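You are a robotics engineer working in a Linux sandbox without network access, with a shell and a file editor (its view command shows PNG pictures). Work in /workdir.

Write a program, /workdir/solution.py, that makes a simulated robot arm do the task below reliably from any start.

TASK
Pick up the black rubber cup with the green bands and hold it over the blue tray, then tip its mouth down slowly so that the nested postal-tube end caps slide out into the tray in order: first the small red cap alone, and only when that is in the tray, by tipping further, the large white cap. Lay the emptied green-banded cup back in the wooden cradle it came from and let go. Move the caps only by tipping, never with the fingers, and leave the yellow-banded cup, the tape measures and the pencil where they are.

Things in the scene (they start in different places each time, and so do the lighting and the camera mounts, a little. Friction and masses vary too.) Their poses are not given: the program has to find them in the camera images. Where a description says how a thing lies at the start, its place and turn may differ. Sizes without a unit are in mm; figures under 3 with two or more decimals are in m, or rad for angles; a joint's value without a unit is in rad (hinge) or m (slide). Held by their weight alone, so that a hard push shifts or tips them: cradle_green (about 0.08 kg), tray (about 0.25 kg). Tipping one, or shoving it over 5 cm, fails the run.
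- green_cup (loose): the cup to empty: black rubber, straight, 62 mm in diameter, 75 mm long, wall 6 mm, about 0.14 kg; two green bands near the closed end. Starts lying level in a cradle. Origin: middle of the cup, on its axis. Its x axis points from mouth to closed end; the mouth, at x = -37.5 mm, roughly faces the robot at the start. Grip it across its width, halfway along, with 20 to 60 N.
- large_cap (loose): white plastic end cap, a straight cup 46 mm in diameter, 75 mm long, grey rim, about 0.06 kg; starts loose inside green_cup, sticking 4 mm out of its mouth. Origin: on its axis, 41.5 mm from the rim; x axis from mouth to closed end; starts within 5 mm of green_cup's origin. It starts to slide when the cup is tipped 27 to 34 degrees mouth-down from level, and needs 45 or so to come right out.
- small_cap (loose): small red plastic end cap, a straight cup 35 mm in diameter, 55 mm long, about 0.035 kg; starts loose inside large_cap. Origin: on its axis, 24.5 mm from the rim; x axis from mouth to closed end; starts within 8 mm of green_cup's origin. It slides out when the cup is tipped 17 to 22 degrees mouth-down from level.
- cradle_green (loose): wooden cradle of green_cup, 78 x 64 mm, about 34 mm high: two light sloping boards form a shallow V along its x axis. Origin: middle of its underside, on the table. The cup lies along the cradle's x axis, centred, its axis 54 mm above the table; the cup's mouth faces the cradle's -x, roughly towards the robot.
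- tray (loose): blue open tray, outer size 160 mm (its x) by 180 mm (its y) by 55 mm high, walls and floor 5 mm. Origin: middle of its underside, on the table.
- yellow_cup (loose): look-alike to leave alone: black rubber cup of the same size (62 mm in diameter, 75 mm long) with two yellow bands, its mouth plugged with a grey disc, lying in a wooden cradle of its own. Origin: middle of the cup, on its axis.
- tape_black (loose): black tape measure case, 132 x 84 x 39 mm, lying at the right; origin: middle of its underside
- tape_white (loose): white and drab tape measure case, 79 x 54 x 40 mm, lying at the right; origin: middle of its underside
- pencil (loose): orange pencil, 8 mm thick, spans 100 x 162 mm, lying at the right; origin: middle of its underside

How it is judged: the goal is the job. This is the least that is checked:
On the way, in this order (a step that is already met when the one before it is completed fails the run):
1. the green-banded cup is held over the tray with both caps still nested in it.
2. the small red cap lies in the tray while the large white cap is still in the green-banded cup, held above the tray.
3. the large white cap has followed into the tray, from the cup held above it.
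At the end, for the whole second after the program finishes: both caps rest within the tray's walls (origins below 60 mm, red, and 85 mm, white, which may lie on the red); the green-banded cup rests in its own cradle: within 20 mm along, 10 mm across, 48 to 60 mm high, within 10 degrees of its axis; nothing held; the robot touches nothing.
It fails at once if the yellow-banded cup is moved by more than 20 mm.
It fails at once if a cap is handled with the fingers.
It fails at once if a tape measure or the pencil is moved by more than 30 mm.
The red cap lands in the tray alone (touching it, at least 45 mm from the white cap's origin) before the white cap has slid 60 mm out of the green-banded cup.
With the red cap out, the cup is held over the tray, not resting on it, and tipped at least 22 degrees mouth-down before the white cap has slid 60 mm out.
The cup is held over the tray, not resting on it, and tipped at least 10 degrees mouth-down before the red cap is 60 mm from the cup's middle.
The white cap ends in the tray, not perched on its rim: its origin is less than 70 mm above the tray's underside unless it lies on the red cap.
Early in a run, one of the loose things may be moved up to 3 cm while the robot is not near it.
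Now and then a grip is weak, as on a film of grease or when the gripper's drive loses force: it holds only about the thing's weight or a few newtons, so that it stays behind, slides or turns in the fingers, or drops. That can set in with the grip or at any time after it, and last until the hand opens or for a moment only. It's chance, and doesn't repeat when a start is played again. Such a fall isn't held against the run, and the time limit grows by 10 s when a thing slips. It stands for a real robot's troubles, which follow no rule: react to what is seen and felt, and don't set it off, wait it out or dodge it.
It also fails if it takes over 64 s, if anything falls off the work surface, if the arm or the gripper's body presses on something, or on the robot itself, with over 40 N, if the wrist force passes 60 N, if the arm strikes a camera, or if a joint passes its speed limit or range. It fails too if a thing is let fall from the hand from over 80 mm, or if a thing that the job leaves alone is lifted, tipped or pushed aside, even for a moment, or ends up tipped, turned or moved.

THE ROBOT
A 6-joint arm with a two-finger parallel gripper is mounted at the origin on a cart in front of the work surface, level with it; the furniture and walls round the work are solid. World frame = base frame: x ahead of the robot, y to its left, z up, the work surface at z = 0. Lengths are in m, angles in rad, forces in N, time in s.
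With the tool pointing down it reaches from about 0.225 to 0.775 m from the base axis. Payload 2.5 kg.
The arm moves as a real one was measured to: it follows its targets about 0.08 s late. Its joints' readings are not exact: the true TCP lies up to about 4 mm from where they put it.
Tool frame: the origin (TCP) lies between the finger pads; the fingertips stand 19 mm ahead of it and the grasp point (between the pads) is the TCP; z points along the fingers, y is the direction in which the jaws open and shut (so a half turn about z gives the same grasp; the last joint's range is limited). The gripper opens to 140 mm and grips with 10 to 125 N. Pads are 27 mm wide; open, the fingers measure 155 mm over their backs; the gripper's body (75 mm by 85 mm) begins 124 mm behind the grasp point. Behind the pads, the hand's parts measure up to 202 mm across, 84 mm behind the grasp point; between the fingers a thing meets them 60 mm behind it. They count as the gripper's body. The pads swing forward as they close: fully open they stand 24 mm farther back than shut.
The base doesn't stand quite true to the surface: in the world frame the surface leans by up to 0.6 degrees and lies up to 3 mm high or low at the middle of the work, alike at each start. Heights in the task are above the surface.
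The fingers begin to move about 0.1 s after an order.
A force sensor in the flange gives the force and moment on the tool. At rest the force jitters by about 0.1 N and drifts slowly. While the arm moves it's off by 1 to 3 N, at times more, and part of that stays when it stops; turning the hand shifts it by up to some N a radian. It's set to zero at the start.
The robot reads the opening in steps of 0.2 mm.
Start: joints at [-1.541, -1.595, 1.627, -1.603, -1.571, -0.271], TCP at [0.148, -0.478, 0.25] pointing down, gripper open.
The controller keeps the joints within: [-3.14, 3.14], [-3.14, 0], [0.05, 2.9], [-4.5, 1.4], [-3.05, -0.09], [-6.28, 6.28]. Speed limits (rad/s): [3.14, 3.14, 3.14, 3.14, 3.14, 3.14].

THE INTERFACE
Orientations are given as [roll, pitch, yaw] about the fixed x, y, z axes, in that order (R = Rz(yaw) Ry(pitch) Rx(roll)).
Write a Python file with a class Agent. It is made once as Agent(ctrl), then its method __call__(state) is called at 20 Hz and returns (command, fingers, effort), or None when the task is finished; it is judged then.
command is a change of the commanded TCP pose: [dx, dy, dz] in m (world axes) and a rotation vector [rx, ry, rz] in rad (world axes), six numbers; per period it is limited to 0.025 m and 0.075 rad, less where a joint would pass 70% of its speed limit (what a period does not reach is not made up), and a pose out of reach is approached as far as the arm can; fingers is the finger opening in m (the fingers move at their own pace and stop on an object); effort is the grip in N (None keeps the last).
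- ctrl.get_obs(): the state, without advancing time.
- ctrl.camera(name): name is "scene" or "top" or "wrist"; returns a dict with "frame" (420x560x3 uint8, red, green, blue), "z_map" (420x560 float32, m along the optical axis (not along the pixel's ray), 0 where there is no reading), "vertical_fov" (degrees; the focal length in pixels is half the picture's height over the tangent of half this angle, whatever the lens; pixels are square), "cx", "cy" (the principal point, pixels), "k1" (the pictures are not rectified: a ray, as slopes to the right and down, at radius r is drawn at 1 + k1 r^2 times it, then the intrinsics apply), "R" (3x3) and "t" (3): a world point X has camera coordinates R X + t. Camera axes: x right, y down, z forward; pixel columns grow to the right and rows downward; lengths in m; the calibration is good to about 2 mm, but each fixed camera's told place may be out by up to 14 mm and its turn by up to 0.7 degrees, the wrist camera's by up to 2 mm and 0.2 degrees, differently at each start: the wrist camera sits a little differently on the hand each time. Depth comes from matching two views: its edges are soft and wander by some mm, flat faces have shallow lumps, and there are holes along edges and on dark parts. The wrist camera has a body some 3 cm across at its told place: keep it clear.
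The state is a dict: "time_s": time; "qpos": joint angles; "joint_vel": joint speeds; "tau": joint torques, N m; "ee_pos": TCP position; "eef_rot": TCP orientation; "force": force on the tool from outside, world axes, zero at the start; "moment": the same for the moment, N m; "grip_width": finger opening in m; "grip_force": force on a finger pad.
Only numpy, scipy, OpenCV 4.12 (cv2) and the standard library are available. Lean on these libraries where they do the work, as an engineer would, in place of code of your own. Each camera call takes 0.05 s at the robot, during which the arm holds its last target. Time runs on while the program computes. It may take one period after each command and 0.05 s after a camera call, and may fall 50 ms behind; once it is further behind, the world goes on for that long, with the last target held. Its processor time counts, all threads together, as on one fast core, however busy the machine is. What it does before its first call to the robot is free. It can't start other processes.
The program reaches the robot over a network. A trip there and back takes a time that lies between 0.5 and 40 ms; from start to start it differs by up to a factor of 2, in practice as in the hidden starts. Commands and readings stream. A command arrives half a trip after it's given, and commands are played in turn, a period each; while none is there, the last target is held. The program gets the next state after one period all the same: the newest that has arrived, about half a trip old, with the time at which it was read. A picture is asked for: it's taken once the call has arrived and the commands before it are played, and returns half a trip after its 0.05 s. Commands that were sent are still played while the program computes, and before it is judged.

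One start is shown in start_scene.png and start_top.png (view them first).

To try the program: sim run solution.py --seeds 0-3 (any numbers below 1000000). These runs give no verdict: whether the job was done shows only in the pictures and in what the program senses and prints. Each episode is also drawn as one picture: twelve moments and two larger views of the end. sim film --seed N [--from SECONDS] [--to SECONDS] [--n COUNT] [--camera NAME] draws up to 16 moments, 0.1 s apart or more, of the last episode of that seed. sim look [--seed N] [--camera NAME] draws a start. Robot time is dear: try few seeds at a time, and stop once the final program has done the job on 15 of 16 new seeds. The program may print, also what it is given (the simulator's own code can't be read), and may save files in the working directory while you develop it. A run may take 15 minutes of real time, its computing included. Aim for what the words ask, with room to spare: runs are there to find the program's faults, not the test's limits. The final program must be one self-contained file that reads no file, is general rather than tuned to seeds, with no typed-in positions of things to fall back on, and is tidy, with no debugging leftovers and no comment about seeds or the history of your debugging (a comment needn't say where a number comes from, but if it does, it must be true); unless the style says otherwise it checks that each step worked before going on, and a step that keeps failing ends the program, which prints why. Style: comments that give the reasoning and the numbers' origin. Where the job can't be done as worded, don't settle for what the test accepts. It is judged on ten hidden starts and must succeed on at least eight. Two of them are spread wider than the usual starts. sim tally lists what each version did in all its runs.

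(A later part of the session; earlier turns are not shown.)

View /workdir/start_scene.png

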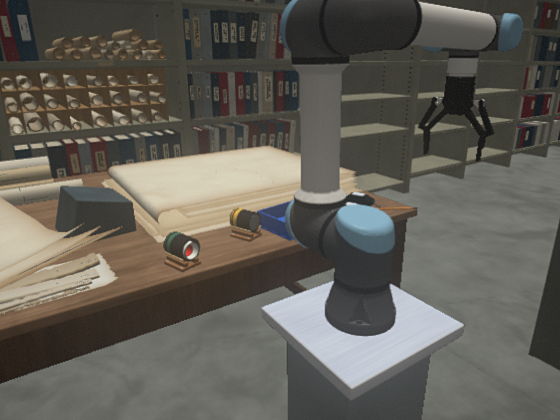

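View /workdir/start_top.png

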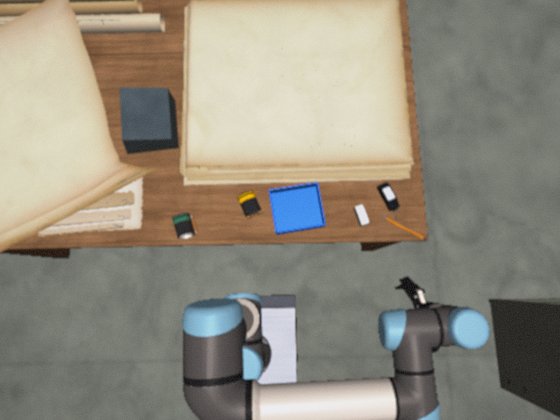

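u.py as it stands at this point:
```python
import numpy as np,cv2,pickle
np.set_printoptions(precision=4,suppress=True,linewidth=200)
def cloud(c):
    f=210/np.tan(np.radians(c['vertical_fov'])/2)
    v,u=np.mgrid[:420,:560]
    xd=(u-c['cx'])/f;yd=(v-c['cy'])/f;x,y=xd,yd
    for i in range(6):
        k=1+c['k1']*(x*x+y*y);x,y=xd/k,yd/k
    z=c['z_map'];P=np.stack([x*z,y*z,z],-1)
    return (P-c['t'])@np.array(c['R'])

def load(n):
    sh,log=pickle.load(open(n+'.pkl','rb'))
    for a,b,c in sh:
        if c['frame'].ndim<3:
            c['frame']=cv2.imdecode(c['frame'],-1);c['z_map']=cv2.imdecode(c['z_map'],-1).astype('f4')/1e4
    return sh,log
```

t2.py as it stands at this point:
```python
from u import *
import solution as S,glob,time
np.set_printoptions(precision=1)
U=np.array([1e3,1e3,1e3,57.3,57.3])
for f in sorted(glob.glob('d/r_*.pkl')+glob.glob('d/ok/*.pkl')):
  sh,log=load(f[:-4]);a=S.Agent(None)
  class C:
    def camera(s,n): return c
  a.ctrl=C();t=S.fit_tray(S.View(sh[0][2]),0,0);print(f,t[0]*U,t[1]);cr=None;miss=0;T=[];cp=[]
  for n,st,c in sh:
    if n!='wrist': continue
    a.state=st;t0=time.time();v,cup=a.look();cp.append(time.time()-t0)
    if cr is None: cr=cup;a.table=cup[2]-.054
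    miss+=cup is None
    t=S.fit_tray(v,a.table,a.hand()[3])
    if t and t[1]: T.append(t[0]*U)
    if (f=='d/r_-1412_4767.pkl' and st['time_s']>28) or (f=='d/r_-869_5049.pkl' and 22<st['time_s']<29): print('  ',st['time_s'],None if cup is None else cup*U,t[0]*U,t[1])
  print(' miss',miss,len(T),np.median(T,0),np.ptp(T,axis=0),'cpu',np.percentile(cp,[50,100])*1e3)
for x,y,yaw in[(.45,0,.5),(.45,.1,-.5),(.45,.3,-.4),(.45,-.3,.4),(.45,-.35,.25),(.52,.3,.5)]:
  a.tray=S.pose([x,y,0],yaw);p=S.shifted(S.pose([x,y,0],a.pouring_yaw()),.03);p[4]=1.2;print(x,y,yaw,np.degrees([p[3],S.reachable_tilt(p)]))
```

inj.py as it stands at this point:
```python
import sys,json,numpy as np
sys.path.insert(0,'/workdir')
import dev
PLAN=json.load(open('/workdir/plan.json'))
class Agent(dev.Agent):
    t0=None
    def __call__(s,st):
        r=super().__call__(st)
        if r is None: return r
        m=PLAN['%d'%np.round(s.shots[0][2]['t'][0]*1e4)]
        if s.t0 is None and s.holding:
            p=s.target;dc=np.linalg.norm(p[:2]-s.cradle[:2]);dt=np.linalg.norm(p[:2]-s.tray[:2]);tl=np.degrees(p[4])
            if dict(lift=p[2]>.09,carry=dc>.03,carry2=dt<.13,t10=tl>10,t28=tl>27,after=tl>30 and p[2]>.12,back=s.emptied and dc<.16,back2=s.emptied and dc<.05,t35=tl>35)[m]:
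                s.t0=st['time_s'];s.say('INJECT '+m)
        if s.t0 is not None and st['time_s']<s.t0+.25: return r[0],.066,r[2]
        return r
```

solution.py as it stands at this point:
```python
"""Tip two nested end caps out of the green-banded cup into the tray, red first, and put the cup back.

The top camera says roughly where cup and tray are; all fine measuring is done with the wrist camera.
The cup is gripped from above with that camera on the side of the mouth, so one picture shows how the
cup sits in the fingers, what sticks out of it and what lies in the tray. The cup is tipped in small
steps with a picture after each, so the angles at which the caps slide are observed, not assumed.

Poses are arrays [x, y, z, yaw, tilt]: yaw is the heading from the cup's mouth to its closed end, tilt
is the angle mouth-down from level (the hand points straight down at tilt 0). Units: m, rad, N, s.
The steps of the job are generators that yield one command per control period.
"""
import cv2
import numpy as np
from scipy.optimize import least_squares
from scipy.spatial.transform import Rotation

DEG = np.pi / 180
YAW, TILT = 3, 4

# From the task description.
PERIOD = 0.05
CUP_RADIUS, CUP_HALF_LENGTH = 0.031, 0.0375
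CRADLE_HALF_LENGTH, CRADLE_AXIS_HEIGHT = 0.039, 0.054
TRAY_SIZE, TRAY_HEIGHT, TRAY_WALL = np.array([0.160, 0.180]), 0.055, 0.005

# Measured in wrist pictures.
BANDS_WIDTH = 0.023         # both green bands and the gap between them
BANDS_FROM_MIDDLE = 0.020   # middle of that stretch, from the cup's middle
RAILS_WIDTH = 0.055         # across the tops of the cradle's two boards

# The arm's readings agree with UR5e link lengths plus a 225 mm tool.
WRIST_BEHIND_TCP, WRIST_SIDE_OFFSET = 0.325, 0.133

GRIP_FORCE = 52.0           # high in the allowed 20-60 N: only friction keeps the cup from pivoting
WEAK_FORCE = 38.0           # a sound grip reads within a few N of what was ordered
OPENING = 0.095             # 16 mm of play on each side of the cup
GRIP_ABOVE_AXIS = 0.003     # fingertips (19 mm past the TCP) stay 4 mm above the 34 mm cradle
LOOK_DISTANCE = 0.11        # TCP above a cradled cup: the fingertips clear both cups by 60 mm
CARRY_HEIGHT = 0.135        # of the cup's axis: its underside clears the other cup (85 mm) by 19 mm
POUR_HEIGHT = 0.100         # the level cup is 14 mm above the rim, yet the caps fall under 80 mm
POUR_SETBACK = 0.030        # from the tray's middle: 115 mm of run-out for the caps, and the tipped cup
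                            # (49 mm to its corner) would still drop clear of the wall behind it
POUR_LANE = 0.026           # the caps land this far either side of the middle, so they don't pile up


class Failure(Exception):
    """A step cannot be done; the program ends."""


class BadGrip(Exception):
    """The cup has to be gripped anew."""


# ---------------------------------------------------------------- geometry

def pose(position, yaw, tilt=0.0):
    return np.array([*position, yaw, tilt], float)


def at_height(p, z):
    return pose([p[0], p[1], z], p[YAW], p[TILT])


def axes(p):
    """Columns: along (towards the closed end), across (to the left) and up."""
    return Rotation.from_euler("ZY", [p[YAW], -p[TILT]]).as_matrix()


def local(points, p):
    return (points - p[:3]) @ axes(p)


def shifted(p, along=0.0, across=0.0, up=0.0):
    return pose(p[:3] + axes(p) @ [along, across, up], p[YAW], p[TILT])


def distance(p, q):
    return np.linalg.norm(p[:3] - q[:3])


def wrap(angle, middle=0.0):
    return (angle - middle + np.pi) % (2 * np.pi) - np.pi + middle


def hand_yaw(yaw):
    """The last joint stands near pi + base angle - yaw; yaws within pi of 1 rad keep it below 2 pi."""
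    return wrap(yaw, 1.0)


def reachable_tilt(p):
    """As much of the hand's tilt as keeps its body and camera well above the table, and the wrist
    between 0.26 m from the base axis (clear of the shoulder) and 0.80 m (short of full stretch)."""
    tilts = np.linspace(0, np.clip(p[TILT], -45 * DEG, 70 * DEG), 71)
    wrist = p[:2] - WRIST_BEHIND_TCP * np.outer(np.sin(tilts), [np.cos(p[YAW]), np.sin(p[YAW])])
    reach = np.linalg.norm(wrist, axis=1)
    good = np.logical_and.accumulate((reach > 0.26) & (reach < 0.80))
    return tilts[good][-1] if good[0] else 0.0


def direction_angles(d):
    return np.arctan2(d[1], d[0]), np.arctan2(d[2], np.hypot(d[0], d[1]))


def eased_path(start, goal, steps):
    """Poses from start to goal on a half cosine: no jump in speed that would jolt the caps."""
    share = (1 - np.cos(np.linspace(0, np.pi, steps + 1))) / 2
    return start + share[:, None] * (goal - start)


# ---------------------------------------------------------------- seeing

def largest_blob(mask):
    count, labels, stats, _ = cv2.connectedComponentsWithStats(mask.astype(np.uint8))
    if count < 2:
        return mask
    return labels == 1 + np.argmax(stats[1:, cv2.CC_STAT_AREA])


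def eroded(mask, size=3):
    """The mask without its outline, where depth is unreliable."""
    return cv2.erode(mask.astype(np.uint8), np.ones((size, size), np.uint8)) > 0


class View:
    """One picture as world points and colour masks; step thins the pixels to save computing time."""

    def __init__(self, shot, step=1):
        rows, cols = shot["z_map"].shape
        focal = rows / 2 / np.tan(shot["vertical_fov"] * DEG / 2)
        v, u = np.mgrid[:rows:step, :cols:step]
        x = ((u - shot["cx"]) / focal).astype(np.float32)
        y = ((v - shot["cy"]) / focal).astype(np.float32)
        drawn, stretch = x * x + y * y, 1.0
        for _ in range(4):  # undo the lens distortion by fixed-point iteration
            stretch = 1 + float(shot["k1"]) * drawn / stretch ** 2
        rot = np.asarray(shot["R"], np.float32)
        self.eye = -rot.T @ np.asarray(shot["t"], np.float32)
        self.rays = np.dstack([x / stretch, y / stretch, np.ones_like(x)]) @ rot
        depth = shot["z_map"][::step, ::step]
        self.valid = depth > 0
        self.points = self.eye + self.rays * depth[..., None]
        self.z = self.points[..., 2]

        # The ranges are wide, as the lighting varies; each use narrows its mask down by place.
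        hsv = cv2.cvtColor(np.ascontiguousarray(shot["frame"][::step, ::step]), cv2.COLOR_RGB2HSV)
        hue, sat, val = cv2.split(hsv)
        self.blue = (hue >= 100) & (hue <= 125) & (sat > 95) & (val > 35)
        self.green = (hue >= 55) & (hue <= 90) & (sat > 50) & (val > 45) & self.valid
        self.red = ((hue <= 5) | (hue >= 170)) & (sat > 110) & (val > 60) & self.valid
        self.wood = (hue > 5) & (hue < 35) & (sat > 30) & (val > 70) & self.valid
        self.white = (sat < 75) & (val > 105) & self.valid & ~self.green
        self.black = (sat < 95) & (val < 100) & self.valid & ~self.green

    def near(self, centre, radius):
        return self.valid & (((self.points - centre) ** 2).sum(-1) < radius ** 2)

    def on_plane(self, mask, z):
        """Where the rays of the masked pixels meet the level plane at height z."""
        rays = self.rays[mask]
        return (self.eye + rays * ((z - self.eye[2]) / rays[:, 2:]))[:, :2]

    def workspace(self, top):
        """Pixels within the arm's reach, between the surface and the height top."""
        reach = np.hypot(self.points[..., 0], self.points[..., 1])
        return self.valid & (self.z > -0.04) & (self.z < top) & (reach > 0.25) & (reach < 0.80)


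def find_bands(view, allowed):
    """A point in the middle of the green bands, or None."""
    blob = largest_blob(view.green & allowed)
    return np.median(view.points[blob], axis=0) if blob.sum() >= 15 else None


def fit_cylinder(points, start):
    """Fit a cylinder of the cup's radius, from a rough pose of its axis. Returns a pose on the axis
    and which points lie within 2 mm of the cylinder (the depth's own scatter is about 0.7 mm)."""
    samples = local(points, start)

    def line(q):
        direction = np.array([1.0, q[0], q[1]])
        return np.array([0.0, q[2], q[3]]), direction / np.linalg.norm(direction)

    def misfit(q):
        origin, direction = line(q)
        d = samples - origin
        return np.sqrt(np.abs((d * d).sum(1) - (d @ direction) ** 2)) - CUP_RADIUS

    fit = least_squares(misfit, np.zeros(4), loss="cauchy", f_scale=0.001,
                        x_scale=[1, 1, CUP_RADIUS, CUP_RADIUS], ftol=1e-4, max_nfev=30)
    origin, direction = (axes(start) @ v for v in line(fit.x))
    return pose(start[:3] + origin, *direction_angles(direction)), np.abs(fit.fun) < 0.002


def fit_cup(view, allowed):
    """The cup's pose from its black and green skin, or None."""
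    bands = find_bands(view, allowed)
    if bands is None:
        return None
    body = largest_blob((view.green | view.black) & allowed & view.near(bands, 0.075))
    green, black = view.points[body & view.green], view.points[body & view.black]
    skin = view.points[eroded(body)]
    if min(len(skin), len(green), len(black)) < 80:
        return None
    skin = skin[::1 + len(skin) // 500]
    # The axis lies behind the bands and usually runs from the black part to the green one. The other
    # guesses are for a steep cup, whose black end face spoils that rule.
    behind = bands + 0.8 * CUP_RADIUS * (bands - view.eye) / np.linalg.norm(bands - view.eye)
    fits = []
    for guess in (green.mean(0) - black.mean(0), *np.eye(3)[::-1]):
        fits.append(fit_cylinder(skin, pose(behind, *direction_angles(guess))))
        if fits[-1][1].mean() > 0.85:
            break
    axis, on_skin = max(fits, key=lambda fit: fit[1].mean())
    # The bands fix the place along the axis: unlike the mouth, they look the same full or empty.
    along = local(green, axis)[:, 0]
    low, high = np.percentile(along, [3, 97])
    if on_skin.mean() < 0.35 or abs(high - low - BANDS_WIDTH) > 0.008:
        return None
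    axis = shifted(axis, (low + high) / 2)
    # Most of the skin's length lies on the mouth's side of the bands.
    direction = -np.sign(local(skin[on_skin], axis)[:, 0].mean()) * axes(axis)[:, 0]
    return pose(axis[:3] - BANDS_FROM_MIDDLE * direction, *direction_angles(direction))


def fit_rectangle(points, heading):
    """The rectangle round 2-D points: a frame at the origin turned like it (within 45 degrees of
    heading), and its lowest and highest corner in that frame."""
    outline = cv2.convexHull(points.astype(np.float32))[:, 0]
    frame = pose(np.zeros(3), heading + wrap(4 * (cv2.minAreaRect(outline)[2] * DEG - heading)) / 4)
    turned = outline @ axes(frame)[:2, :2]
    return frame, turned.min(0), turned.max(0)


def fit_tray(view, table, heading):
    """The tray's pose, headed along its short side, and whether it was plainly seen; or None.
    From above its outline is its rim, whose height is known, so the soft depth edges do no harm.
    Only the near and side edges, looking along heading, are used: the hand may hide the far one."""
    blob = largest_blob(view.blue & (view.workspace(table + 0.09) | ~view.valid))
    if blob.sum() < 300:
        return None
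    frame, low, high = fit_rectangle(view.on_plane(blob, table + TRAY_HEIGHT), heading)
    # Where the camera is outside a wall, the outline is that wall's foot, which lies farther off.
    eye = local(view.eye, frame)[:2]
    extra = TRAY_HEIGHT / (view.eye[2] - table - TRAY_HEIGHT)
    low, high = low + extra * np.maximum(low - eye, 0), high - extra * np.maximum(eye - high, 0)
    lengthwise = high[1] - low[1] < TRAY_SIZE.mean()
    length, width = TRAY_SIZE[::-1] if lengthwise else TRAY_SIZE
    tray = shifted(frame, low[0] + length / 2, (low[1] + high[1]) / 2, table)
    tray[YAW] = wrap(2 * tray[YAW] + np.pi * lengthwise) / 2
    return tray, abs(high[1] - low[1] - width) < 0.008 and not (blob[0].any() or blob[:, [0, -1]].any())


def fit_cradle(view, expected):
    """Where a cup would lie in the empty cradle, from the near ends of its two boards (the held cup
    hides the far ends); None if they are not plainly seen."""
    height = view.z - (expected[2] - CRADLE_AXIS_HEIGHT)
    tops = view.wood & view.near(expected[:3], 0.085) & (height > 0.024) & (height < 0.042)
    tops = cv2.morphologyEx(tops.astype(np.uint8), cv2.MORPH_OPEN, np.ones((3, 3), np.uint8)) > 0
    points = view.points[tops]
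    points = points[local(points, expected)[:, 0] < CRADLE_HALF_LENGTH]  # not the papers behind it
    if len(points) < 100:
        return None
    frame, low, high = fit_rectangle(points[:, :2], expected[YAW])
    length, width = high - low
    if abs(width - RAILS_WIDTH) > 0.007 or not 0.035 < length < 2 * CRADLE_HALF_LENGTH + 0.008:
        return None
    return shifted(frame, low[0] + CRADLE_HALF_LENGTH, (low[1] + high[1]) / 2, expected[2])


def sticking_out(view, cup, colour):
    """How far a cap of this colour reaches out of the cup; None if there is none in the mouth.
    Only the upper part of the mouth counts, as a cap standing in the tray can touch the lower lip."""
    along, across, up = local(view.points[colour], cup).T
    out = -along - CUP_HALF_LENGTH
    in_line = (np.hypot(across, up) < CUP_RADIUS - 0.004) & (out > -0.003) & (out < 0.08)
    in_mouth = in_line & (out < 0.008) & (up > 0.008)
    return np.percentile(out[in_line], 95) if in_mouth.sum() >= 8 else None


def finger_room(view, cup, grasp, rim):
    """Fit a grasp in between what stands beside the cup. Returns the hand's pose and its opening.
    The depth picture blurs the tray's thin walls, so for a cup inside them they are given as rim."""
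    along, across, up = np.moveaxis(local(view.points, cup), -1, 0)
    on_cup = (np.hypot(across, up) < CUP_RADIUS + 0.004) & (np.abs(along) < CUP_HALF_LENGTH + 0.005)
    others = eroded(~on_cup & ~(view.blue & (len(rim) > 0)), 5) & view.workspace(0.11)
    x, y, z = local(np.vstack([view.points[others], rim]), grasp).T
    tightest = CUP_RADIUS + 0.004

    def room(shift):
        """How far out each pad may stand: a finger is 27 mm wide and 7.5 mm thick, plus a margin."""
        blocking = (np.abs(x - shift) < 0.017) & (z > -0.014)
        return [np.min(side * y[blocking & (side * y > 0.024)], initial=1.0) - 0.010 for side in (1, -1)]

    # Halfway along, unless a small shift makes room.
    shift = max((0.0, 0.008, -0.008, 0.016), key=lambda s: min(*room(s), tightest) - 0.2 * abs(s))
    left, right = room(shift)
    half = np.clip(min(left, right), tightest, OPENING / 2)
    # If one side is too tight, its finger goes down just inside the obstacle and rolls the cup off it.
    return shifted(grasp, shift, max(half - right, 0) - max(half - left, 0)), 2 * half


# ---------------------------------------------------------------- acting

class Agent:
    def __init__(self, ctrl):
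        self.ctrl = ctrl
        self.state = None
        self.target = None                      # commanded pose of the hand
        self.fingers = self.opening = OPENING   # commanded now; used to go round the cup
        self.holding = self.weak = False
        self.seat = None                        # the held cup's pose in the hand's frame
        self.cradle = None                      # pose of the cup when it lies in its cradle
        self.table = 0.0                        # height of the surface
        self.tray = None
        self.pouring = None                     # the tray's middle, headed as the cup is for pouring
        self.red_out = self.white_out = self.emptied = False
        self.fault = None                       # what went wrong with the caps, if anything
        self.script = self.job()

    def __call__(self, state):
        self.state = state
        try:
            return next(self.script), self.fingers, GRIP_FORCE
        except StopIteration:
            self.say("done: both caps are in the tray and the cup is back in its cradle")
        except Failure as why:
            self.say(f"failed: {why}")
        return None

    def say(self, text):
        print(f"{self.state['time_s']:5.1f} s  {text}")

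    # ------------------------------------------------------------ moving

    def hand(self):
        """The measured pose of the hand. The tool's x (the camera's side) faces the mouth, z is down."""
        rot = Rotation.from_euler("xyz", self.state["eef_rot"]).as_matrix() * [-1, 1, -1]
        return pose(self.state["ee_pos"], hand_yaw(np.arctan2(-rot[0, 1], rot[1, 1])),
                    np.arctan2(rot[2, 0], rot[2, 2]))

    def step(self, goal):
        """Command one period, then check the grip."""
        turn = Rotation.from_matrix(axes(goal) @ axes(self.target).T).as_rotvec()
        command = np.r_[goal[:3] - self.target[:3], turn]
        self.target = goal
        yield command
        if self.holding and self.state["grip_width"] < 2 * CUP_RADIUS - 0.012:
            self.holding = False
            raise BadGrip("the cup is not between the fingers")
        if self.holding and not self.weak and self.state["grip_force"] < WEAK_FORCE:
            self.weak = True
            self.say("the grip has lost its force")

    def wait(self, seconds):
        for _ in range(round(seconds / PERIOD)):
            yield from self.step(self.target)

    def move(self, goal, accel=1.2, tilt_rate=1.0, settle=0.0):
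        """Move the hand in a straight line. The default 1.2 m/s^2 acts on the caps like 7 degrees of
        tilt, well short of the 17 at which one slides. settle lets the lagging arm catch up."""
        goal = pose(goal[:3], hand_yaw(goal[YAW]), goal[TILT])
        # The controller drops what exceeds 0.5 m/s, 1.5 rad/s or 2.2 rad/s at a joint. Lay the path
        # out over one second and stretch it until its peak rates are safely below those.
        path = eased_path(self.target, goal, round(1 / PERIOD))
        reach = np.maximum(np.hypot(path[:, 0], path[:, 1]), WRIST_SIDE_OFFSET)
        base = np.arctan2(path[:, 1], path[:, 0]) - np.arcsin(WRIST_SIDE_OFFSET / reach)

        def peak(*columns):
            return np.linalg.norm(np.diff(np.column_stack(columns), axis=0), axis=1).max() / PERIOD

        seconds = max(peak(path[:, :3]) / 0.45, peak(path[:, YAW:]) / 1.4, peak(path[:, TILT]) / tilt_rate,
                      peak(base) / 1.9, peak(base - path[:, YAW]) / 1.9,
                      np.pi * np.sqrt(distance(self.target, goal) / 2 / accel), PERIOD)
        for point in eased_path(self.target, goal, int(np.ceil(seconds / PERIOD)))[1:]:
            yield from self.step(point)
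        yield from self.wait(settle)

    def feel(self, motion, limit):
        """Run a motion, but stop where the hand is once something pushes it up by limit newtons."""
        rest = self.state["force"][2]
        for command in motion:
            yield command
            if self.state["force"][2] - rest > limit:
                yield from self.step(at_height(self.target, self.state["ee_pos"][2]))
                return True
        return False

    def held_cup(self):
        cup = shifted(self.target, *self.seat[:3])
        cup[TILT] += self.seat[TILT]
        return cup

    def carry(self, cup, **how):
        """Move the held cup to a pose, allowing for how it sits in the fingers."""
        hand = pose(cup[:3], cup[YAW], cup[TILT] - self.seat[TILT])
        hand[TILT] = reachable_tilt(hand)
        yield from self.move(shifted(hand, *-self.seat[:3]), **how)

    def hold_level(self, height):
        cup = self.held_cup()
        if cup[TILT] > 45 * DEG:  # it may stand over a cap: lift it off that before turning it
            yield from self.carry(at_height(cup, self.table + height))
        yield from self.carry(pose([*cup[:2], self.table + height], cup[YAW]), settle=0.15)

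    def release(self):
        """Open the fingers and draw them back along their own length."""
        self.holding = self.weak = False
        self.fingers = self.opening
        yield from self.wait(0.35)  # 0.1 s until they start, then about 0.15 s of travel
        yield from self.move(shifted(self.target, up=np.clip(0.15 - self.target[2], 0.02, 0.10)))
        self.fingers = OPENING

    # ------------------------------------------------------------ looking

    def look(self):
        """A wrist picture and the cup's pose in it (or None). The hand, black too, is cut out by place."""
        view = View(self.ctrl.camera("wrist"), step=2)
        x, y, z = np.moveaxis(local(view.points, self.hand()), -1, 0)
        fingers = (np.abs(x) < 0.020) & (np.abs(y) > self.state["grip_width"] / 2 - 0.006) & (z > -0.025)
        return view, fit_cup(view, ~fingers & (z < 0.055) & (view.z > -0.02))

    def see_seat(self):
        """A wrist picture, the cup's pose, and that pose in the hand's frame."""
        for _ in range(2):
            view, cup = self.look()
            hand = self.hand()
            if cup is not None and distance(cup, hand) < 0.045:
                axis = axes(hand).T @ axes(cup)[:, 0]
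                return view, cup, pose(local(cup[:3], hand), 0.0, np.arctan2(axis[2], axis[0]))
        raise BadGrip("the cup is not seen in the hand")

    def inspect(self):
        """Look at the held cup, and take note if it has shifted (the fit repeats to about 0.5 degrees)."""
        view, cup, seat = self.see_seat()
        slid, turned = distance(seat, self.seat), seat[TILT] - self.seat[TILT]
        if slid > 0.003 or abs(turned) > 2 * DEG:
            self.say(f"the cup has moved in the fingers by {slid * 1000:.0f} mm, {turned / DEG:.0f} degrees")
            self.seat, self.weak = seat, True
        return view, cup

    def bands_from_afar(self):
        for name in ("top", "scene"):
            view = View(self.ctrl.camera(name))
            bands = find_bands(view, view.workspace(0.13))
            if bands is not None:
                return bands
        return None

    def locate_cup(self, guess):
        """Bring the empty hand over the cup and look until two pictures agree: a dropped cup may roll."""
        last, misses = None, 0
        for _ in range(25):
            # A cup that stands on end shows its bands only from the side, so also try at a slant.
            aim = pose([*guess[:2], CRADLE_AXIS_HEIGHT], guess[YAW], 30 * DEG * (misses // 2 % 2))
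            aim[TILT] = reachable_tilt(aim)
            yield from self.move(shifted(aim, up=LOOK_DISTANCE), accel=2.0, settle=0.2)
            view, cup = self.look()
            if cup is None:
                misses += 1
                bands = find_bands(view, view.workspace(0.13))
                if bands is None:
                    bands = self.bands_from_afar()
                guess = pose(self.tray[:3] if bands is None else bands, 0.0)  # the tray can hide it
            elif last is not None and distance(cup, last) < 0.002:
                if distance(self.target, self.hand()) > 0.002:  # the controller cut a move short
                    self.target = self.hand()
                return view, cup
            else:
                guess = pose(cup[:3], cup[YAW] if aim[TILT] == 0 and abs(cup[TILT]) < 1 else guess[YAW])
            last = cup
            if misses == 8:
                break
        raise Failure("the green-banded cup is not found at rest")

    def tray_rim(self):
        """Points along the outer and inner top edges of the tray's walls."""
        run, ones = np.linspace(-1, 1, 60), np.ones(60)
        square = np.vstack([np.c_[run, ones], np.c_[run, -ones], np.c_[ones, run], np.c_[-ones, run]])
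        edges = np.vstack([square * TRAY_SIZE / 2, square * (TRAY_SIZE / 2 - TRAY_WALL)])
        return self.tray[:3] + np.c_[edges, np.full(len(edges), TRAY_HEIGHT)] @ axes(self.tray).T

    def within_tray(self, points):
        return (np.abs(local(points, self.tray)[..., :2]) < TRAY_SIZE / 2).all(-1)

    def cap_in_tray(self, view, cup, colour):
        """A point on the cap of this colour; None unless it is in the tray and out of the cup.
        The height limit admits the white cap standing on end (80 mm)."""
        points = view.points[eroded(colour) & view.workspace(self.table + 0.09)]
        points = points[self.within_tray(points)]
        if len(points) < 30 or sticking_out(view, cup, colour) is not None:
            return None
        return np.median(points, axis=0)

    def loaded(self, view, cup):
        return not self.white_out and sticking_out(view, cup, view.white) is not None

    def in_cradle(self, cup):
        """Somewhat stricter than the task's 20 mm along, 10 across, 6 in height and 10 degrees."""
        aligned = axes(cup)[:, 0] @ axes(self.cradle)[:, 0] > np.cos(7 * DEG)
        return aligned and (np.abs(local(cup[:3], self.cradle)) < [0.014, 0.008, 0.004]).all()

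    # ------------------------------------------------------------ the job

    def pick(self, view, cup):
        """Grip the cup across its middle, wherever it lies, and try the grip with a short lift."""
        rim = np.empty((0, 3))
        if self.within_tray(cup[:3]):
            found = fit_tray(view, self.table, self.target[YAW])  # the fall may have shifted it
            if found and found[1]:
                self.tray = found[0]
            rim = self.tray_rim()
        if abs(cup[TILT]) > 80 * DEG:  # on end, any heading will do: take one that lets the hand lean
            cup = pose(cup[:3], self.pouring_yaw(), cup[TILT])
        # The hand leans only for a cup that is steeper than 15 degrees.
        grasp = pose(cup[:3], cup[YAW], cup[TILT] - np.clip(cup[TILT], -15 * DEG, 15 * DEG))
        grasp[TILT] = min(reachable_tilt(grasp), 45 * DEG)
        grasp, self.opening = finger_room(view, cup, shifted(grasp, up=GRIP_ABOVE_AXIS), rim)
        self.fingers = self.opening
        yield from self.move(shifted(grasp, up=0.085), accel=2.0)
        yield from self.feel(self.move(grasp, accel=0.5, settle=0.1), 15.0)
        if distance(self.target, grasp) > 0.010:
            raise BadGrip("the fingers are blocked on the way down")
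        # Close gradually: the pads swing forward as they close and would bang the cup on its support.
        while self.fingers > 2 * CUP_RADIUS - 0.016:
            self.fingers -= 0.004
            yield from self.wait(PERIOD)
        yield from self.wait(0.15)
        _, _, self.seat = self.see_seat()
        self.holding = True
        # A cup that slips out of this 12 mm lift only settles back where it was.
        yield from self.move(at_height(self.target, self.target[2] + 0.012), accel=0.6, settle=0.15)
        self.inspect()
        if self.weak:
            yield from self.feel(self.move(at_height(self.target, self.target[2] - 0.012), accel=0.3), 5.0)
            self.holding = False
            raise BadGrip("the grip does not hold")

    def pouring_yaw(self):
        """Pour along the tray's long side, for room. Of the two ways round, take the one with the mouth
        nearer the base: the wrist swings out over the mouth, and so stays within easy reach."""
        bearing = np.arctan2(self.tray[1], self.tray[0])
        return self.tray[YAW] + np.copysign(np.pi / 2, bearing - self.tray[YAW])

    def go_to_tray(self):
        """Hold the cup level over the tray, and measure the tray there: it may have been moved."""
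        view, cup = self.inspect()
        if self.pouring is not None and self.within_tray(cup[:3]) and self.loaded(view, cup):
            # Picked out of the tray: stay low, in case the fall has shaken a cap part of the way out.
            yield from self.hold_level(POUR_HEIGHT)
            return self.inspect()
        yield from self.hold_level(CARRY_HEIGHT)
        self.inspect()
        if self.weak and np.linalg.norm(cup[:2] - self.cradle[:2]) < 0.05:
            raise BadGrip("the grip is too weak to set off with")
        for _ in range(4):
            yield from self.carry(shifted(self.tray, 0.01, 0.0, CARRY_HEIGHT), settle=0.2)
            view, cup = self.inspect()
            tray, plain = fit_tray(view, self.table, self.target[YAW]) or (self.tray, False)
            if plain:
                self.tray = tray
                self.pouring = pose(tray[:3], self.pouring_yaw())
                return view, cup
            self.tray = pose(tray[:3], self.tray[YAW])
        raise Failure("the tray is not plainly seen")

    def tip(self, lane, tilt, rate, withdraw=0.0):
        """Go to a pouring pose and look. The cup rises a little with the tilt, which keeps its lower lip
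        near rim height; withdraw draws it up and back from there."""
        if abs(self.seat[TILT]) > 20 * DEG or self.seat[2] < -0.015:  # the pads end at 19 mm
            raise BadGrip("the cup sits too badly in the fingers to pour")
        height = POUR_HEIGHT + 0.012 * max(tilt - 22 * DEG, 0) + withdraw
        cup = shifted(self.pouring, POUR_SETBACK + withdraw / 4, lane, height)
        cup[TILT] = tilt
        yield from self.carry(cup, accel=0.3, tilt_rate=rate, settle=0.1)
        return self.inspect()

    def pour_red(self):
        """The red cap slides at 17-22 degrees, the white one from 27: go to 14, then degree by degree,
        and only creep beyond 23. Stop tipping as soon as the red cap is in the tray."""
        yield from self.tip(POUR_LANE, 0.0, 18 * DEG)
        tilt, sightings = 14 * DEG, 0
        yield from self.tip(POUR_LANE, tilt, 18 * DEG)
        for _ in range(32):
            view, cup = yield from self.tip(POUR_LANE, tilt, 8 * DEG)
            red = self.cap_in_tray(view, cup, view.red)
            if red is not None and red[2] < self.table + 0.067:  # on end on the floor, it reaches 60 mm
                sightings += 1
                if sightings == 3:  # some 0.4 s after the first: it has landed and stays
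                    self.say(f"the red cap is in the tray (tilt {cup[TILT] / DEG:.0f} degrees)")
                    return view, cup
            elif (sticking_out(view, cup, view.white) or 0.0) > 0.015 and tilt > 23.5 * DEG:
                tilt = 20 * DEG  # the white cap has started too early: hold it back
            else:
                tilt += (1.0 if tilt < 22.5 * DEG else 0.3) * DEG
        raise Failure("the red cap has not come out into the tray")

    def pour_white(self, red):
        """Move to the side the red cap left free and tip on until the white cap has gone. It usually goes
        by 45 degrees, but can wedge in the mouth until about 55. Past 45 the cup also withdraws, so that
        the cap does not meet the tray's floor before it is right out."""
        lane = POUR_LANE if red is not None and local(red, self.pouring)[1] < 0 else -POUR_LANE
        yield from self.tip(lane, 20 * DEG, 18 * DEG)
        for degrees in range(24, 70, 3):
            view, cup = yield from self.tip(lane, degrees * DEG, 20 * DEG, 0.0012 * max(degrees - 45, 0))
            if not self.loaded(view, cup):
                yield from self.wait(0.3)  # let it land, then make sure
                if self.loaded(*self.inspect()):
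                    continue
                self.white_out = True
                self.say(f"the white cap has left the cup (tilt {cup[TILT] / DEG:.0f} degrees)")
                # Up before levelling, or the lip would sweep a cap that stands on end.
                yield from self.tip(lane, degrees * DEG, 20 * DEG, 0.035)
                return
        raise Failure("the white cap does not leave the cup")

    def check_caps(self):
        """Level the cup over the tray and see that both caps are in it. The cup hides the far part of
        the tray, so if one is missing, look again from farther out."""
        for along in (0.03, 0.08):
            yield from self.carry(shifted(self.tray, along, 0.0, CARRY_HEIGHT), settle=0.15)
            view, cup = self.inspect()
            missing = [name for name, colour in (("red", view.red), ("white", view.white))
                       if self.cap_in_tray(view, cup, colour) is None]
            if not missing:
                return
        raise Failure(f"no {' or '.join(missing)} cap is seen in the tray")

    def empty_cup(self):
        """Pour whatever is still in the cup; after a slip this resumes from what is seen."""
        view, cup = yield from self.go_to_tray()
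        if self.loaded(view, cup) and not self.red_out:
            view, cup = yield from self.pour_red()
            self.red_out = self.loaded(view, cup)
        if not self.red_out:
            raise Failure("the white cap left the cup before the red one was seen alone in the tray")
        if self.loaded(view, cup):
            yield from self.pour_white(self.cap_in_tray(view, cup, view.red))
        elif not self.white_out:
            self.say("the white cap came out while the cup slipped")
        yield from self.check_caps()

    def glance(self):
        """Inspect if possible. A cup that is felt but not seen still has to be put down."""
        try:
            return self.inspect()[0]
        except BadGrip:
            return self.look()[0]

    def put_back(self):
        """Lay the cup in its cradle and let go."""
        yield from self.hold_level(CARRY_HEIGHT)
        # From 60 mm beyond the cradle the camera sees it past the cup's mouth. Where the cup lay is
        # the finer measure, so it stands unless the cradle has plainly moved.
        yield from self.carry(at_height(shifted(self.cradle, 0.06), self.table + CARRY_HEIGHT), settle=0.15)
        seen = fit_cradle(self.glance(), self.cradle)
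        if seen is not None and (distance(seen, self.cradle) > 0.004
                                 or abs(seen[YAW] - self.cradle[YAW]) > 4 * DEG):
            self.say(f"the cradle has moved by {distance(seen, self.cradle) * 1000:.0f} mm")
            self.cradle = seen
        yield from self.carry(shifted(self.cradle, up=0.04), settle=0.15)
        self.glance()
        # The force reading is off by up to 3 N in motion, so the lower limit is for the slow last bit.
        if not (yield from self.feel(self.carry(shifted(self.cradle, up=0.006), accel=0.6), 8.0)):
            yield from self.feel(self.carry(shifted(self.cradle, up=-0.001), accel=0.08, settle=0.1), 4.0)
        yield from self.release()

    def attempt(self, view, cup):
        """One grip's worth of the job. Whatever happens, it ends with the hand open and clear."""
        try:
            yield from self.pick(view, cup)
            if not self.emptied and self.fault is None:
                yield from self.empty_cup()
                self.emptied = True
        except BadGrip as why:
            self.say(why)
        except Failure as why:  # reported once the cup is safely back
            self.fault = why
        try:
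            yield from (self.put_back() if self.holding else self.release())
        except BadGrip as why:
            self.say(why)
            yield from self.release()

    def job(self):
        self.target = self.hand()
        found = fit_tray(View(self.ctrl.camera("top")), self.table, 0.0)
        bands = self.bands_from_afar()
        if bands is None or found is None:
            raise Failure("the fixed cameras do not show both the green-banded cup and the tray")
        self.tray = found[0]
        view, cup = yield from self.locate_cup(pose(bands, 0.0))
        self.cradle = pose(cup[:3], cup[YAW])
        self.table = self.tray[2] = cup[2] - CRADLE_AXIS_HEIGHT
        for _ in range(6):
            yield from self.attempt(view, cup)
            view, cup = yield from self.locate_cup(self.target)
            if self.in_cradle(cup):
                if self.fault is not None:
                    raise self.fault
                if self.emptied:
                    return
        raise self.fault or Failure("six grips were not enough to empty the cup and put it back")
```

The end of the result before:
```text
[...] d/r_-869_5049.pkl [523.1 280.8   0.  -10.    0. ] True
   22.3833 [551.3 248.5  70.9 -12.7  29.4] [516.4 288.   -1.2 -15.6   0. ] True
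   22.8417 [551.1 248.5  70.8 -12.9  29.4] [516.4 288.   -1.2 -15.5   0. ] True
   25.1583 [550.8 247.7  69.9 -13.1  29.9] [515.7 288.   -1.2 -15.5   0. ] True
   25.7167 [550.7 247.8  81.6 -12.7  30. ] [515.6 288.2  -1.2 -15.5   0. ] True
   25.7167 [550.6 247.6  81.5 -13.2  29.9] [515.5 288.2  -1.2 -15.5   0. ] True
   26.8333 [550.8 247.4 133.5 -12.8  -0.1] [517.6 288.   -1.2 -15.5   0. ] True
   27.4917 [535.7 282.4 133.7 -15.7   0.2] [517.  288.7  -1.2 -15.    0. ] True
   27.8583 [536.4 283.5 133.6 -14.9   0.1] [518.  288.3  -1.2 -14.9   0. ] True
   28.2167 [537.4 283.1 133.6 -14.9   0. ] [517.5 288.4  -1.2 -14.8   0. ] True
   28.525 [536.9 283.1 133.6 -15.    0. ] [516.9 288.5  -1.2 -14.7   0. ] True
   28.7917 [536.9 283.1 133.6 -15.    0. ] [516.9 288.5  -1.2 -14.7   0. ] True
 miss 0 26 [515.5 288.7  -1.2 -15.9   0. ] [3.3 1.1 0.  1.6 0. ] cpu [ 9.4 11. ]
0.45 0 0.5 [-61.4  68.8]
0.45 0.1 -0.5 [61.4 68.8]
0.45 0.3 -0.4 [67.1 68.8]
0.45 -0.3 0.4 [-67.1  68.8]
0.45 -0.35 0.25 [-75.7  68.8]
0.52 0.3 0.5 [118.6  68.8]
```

```bash
cd /workdir; cat > t3.py <<'E'
from u import *
import solution as S
sh,log=load('d/r_-1412_4767');a=S.Agent(None)
class C:
    def camera(s,n): return c
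a.ctrl=C();fc=S.fit_cylinder;ff=S.fit_cup;ims=[]
def g(p,s):
    r=fc(p,s);print('  ',s,r[0],r[1].mean());return r
def h(v,al):
    ims.append(np.hstack([c['frame'][::2,::2,::-1],np.dstack([v.black,v.green,~al]).astype('u1')*255]));print(S.find_bands(v,al),(v.green&al).sum());return ff(v,al)
S.fit_cylinder=g;S.fit_cup=h
for n,st,c in sh:
    if n=='wrist' and 29<st['time_s']<31.2: a.state=st;print(a.look()[1],a.hand())
cv2.imwrite('pics/m.png',cv2.resize(np.vstack(ims),None,fx=2,fy=2,interpolation=0))
E
python3 t3.py
```

View /workdir/pics/m.png

```text
[ 0.4623 -0.0201  0.0862] 418
   [ 0.4643 -0.0195  0.0615 -0.0169  0.9024] [ 0.4606 -0.0208  0.0644 -0.2273  0.7901] 0.38073394495412843
   [ 0.4643 -0.0195  0.0615  0.      1.5708] [ 0.4578 -0.0201  0.0615 -0.2246  0.7903] 0.38073394495412843
   [ 0.4643 -0.0195  0.0615  1.5708  0.    ] [ 0.4545 -0.0195  0.0578  1.6194 -0.022 ] 0.42201834862385323
   [ 0.4643 -0.0195  0.0615  0.      0.    ] [0.4643 0.0814 0.0694 1.4767 0.1088] 0.4334862385321101
None [ 0.5178 -0.0231  0.1639 -0.1374  0.    ]
[ 0.4627 -0.0218  0.0855] 310
   [ 0.4692 -0.0207  0.0616 -0.077   0.5543] [ 0.465  -0.0243  0.0679 -0.3916  0.7453] 0.41414141414141414
   [ 0.4692 -0.0207  0.0616  0.      1.5708] [ 0.4588 -0.0217  0.0616 -0.3959  0.7444] 0.4161616161616162
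   [ 0.4692 -0.0207  0.0616  1.5708  0.    ] [ 0.4552 -0.0207  0.0587  1.5521  0.0413] 0.4686868686868687
   [ 0.4692 -0.0207  0.0616  0.      0.    ] [0.4692 0.126  0.0759 1.4735 0.1184] 0.4707070707070707
None [ 0.4623 -0.0201  0.1641 -0.0002  0.0003]
None 0
None [ 0.4076 -0.0219  0.1493 -0.0003  0.5236]
```

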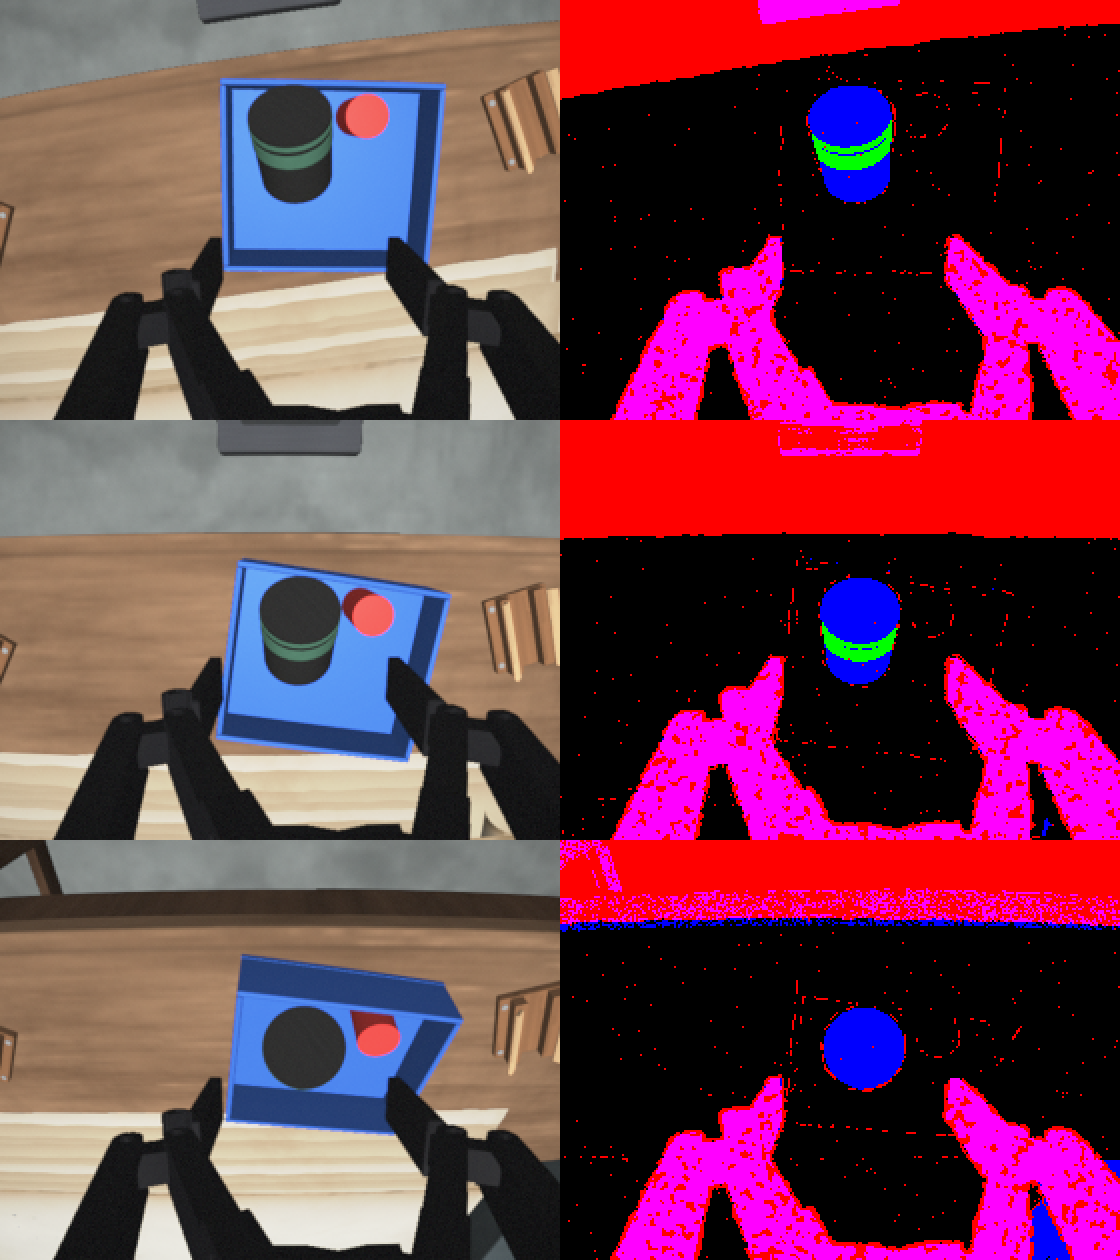

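```bash
cd /workdir; sed -i '/^rep("WEAK/,$d' ed.py; cp ed.py edh.py; cat >> ed.py <<'E'
blk("    # The axis lies behind the bands and usually","    # The bands fix",'''    # The axis lies behind the bands and usually runs from the black part to the green one.
    sight = (bands - view.eye) / np.linalg.norm(bands - view.eye)
    behind = bands + 0.8 * CUP_RADIUS * sight
    fits = [fit_cylinder(skin, pose(behind, *direction_angles(green.mean(0) - black.mean(0))))]
    if fits[0][1].mean() < 0.8:
        # A steep cup's black end face spoils that rule. Start from the bands alone instead: their
        # middle is a patch of the skin, level with the axis, and their longest extent runs across it.
        across = np.linalg.eigh(np.cov(green.T))[1][:, 2]
        patch = green[np.abs((green - green.mean(0)) @ across) < 0.010]
        if len(patch) < 10:
            return None
        normal = np.linalg.eigh(np.cov(patch.T))[1][:, 0]
        behind = patch.mean(0) + CUP_RADIUS * normal * np.sign(normal @ sight)
        fits.append(fit_cylinder(skin, pose(behind, *direction_angles(np.cross(normal, across)))))
    axis, on_skin = max(fits, key=lambda fit: fit[1].mean())
''')
rep("patch of the skin, level with the axis","patch of skin parallel to the axis")
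blk("        last, misses = None, 0","    def tray_rim",'''        # A steep cup shows its bands only from the side: if it is not seen, try these headings and tilts.
        other_views = [(0, 0), (90, 30), (0, 30), (-90, 30), (0, 0)]
        last = None
        for _ in range(25):
            aim = at_height(guess, CRADLE_AXIS_HEIGHT)
            aim[TILT] = reachable_tilt(shifted(aim, up=LOOK_DISTANCE))
            yield from self.move(shifted(aim, up=LOOK_DISTANCE), accel=2.0, settle=0.2)
            view, cup = self.look()
            if cup is None:
                if not other_views:
                    break
                bands = find_bands(view, view.workspace(0.13))
                if bands is None:
                    bands = self.bands_from_afar()
                where = self.tray[:3] if bands is None else bands  # the tray's walls can hide it
                guess = pose(where, *np.radians(other_views.pop(0)))
            elif last is not None and distance(cup, last) < 0.002:
                if distance(self.target, self.hand()) > 0.002:  # the controller cut a move short
                    self.target = self.hand()
                return view, cup
            else:  # centre on it, and line up with it if it lies down
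                guess = pose(cup[:3], cup[YAW]) if abs(cup[TILT]) < 35 * DEG else pose(cup[:3], *guess[YAW:])
            last = cup
        raise Failure("the green-banded cup is not found at rest")

''')
rep("yield from self.locate_cup(self.target)","yield from self.locate_cup(pose(self.target[:3], self.target[YAW]))")
open('solution.py','w').write(s)
E
python3 ed.py; python3 t2.py | grep -A9 "d/r_-1412"; python3 t2.py | grep miss; rm d/r_*
echo '{"-1077":"carry2","-1034":"t35","-1450":"t10","-1412":"t28","-869":"after","-1417":"back2"}' > plan.json; sim run inj.py --seeds 4-9
```

```text
d/r_-1412_4767.pkl [511.4  16.9   0.   -7.6   0. ] True
   29.3167 [ 458.1  -19.5   53.  -178.8   44.5] [491.4   6.8  -2.8  -8.7   0. ] True
   29.9667 [ 459.4  -20.    51.6 -177.8   43.8] [492.1   6.7  -2.8  -8.6   0. ] True
   31.075 None [490.2   7.1  -2.8  -8.8   0. ] True
   31.4833 None [489.9   6.9  -2.8  -9.    0. ] True
   32.6333 [ 459.1  -19.7   51.8 -179.7   43.9] [492.1   6.8  -2.8  -8.6   0. ] True
   32.9917 None [492.    6.6  -2.8  -8.6   0. ] True
   34.0917 None [490.3   7.1  -2.8  -8.7   0. ] True
   34.5 None [489.7   6.9  -2.8  -9.    0. ] True
 miss 5 23 [493.2   7.6  -2.8  -8.2   0. ] [4.5 1.3 0.  1.2 0. ] cpu [ 8.9 18.3]
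 miss 0 16 [ 451.8 -180.4   -2.9   -7.5    0. ] [1.3 0.9 0.  0.6 0. ] cpu [ 9.1 10.9]
 miss 0 15 [503.7  16.9  -5.8   5.9   0. ] [1.7 0.5 0.  0.5 0. ] cpu [ 9.1 10.2]
 miss 0 17 [493.5   7.7  -2.8  -8.1   0. ] [0.9 0.3 0.  0.4 0. ] cpu [ 9.7 11.3]
 miss 0 15 [492.5  86.4   2.3   0.3   0. ] [2.9 1.5 0.  0.3 0. ] cpu [ 9.2 11.8]
 miss 0 17 [503.9 178.   -1.6   2.2   0. ] [2.1 0.6 0.  0.3 0. ] cpu [ 9.6 10.7]
 miss 0 17 [515.3 288.9  -1.2 -16.1   0. ] [1.6 0.9 0.  0.4 0. ] cpu [ 9.1 10. ]
 miss 0 19 [ 451.8 -180.5   -2.9   -7.5    0. ] [1.2 2.6 0.  0.6 0. ] cpu [ 8.9 10.2]
 miss 0 17 [503.9  16.9  -5.8   6.    0. ] [1.9 1.  0.  0.3 0. ] cpu [ 9.3 10.4]
 miss 5 23 [493.2   7.6  -2.8  -8.2   0. ] [4.5 1.3 0.  1.2 0. ] cpu [ 9.5 18. ]
 miss 0 15 [492.5  86.4   2.3   0.3   0. ] [2.9 1.5 0.  0.3 0. ] cpu [ 8.9 10.3]
 miss 0 26 [515.5 288.7  -1.2 -15.9   0. ] [3.3 1.1 0.  1.6 0. ] cpu [ 9.8 11.1]
seed 4: ran (38.92 s, 0.6 s of it while the program computed)
  peaks (forces smoothed over 0.04 s; joint_speed as a share of its limit): {'wrist_N': 10.87, 'joint_speed': 0.6}
  printed:
      8.8 s  INJECT carry2
      9.0 s  the grip has lost its force
      9.3 s  the cup is not between the fingers
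     24.3 s  the red cap is in the tray (tilt 21 degrees)
     28.7 s  the white cap has left the cup (tilt 42 degrees)
     37.0 s  done: both caps are in the tray and the cup is back in its cradle
    d/r_-1077_5014 tray [504.6  16.4  -6.1   7.5   0. ] cradle [460.4 260.7  47.9  21.3   0. ]
    36.96 cpu17 cup[460.4 259.5  48.   21.5   0.1] seat[  -0.2    0.  -116. ][-0.2  0.1] out[None, None] red[519.5  81.6  55.5] wh[467.9  69.   75.8] g95.0/0
seed 5: ran (54.52 s, 0.88 s of it while the program computed)
  peaks (forces smoothed over 0.04 s; joint_speed as a share of its limit): {'wrist_N': 31.83, 'joint_speed': 0.6}
  printed:
      5.9 s  the grip has lost its force
      6.7 s  the grip does not hold
     10.7 s  the grip has lost its force
     11.6 s  the grip does not hold
     15.6 s  the grip has lost its force
     16.1 s  the cup has moved in the fingers by 12 mm, 0 degrees
     16.6 s  the grip does not hold
     29.7 s  the red cap is in the tray (tilt 22 degrees)
     32.7 s  INJECT t35
     32.9 s  the grip has lost its force
     32.9 s  the cup has moved in the fingers by 34 mm, 1 degrees
     32.9 s  the cup sits too badly in the fingers to pour
     33.2 s  the cup is not between the fingers
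     44.2 s  the white cap has left the cup (tilt 42 degrees)
     48.6 s  the cradle has moved by 4 mm
     52.3 s  done: both caps are in the tray and the cup is back in its cradle
    d/r_-1034_4947 tray [ 452.9 -184.    -3.2   -6.3    0. ] cradle [439.8 -17.2  50.8 -10.8   0. ]
    52.27 cpu18 cup[439.8 -17.1  50.9 -10.5   0.5] seat[   0.     0.  -113.1][-0.1  0.5] out[None, None] red wh[ 426.1 -134.4   77.7] g95.0/0
seed 6: ran (36.41 s, 0.58 s of it while the program computed)
  peaks (forces smoothed over 0.04 s; joint_speed as a share of its limit): {'wrist_N': 12.16, 'joint_speed': 0.6}
  printed:
      7.6 s  the grip has lost its force
      8.5 s  the cup has moved in the fingers by 4 mm, -1 degrees
     11.2 s  INJECT t10
     11.7 s  the cup is not between the fingers
     21.9 s  the red cap is in the tray (tilt 21 degrees)
     26.2 s  the white cap has left the cup (tilt 42 degrees)
     34.5 s  done: both caps are in the tray and the cup is back in its cradle
    d/r_-1450_4700 tray [504.  180.1  -1.8   1.7   0. ] cradle [510.  -88.1  52.2  21.4   0. ]
    34.47 cpu17 cup[509.9 -89.1  52.3  21.2  -0.1] seat[  -0.2    0.1 -111.7][-0.4 -0.1] out[None, None] red[478.7 110.4  54.8] wh g95.0/0
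seed 7: ran (39.6 s, 0.58 s of it while the program computed)
  peaks (forces smoothed over 0.04 s; joint_speed as a share of its limit): {'wrist_N': 9.39, 'joint_speed': 0.59}
  printed:
     15.9 s  the red cap is in the tray (tilt 22 degrees)
     17.9 s  INJECT t28
     18.1 s  the grip has lost its force
     18.3 s  the cup is not seen in the hand
     18.5 s  the cup is not between the fingers
     29.5 s  the white cap has left the cup (tilt 42 degrees)
     37.7 s  done: both caps are in the tray and the cup is back in its cradle
    d/r_-1412_4767 tray [496.4  13.9  -2.9  -6.7   0. ] cradle [467.2 208.8  51.1  18.    0. ]
    37.66 cpu15 cup[467.5 207.3  51.2  17.8   0.2] seat[   0.1   -0.2 -112.8][-0.6  0.2] out[None, None] red[457.8 -36.   53. ] wh[506.8 -17.6  58.1] g95.0/0
seed 8: ran (35.87 s, 0.53 s of it while the program computed)
  peaks (forces smoothed over 0.04 s; joint_speed as a share of its limit): {'wrist_N': 8.54, 'joint_speed': 0.6}
  printed:
     14.9 s  the red cap is in the tray (tilt 21 degrees)
     19.4 s  the white cap has left the cup (tilt 42 degrees)
     19.8 s  INJECT after
     19.9 s  the grip has lost its force
     20.2 s  the cup is not between the fingers
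     34.0 s  done: both caps are in the tray and the cup is back in its cradle
    d/r_-869_5049 tray [518.5 288.6  -1.3 -14.2   0. ] cradle [540.4 -27.6  52.7  11.2   0. ]
    33.98 cpu16 cup[539.9 -29.2  53.   11.3  -0.1] seat[  -0.2   -0.2 -111. ][-0.1 -0.1] out[None, None] red wh g95.0/0
seed 9: ran (37.83 s, 0.55 s of it while the program computed)
  peaks (forces smoothed over 0.04 s; joint_speed as a share of its limit): {'wrist_N': 6.13, 'joint_speed': 0.7}
  printed:
     14.2 s  the red cap is in the tray (tilt 19 degrees)
     18.2 s  the white cap has left the cup (tilt 39 degrees)
     23.5 s  INJECT back2
     23.6 s  the grip has lost its force
     23.9 s  the cup is not between the fingers
     35.9 s  failed: the green-banded cup is not found at rest
    d/r_-1417_4877 tray [493.5  85.7   1.7   0.3   0. ] cradle [ 512.1 -347.5   55.7    3.4    0. ]
    35.92 no cup
seed 4 drawn, picture: /workdir/pics/film_27_4.png
seed 5 drawn, picture: /workdir/pics/film_27_5.png
seed 6 drawn, picture: /workdir/pics/film_27_6.png
seed 7 drawn, picture: /workdir/pics/film_27_7.png
seed 8 drawn, picture: /workdir/pics/film_27_8.png
seed 9 drawn, picture: /workdir/pics/film_27_9.png
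6 run
```

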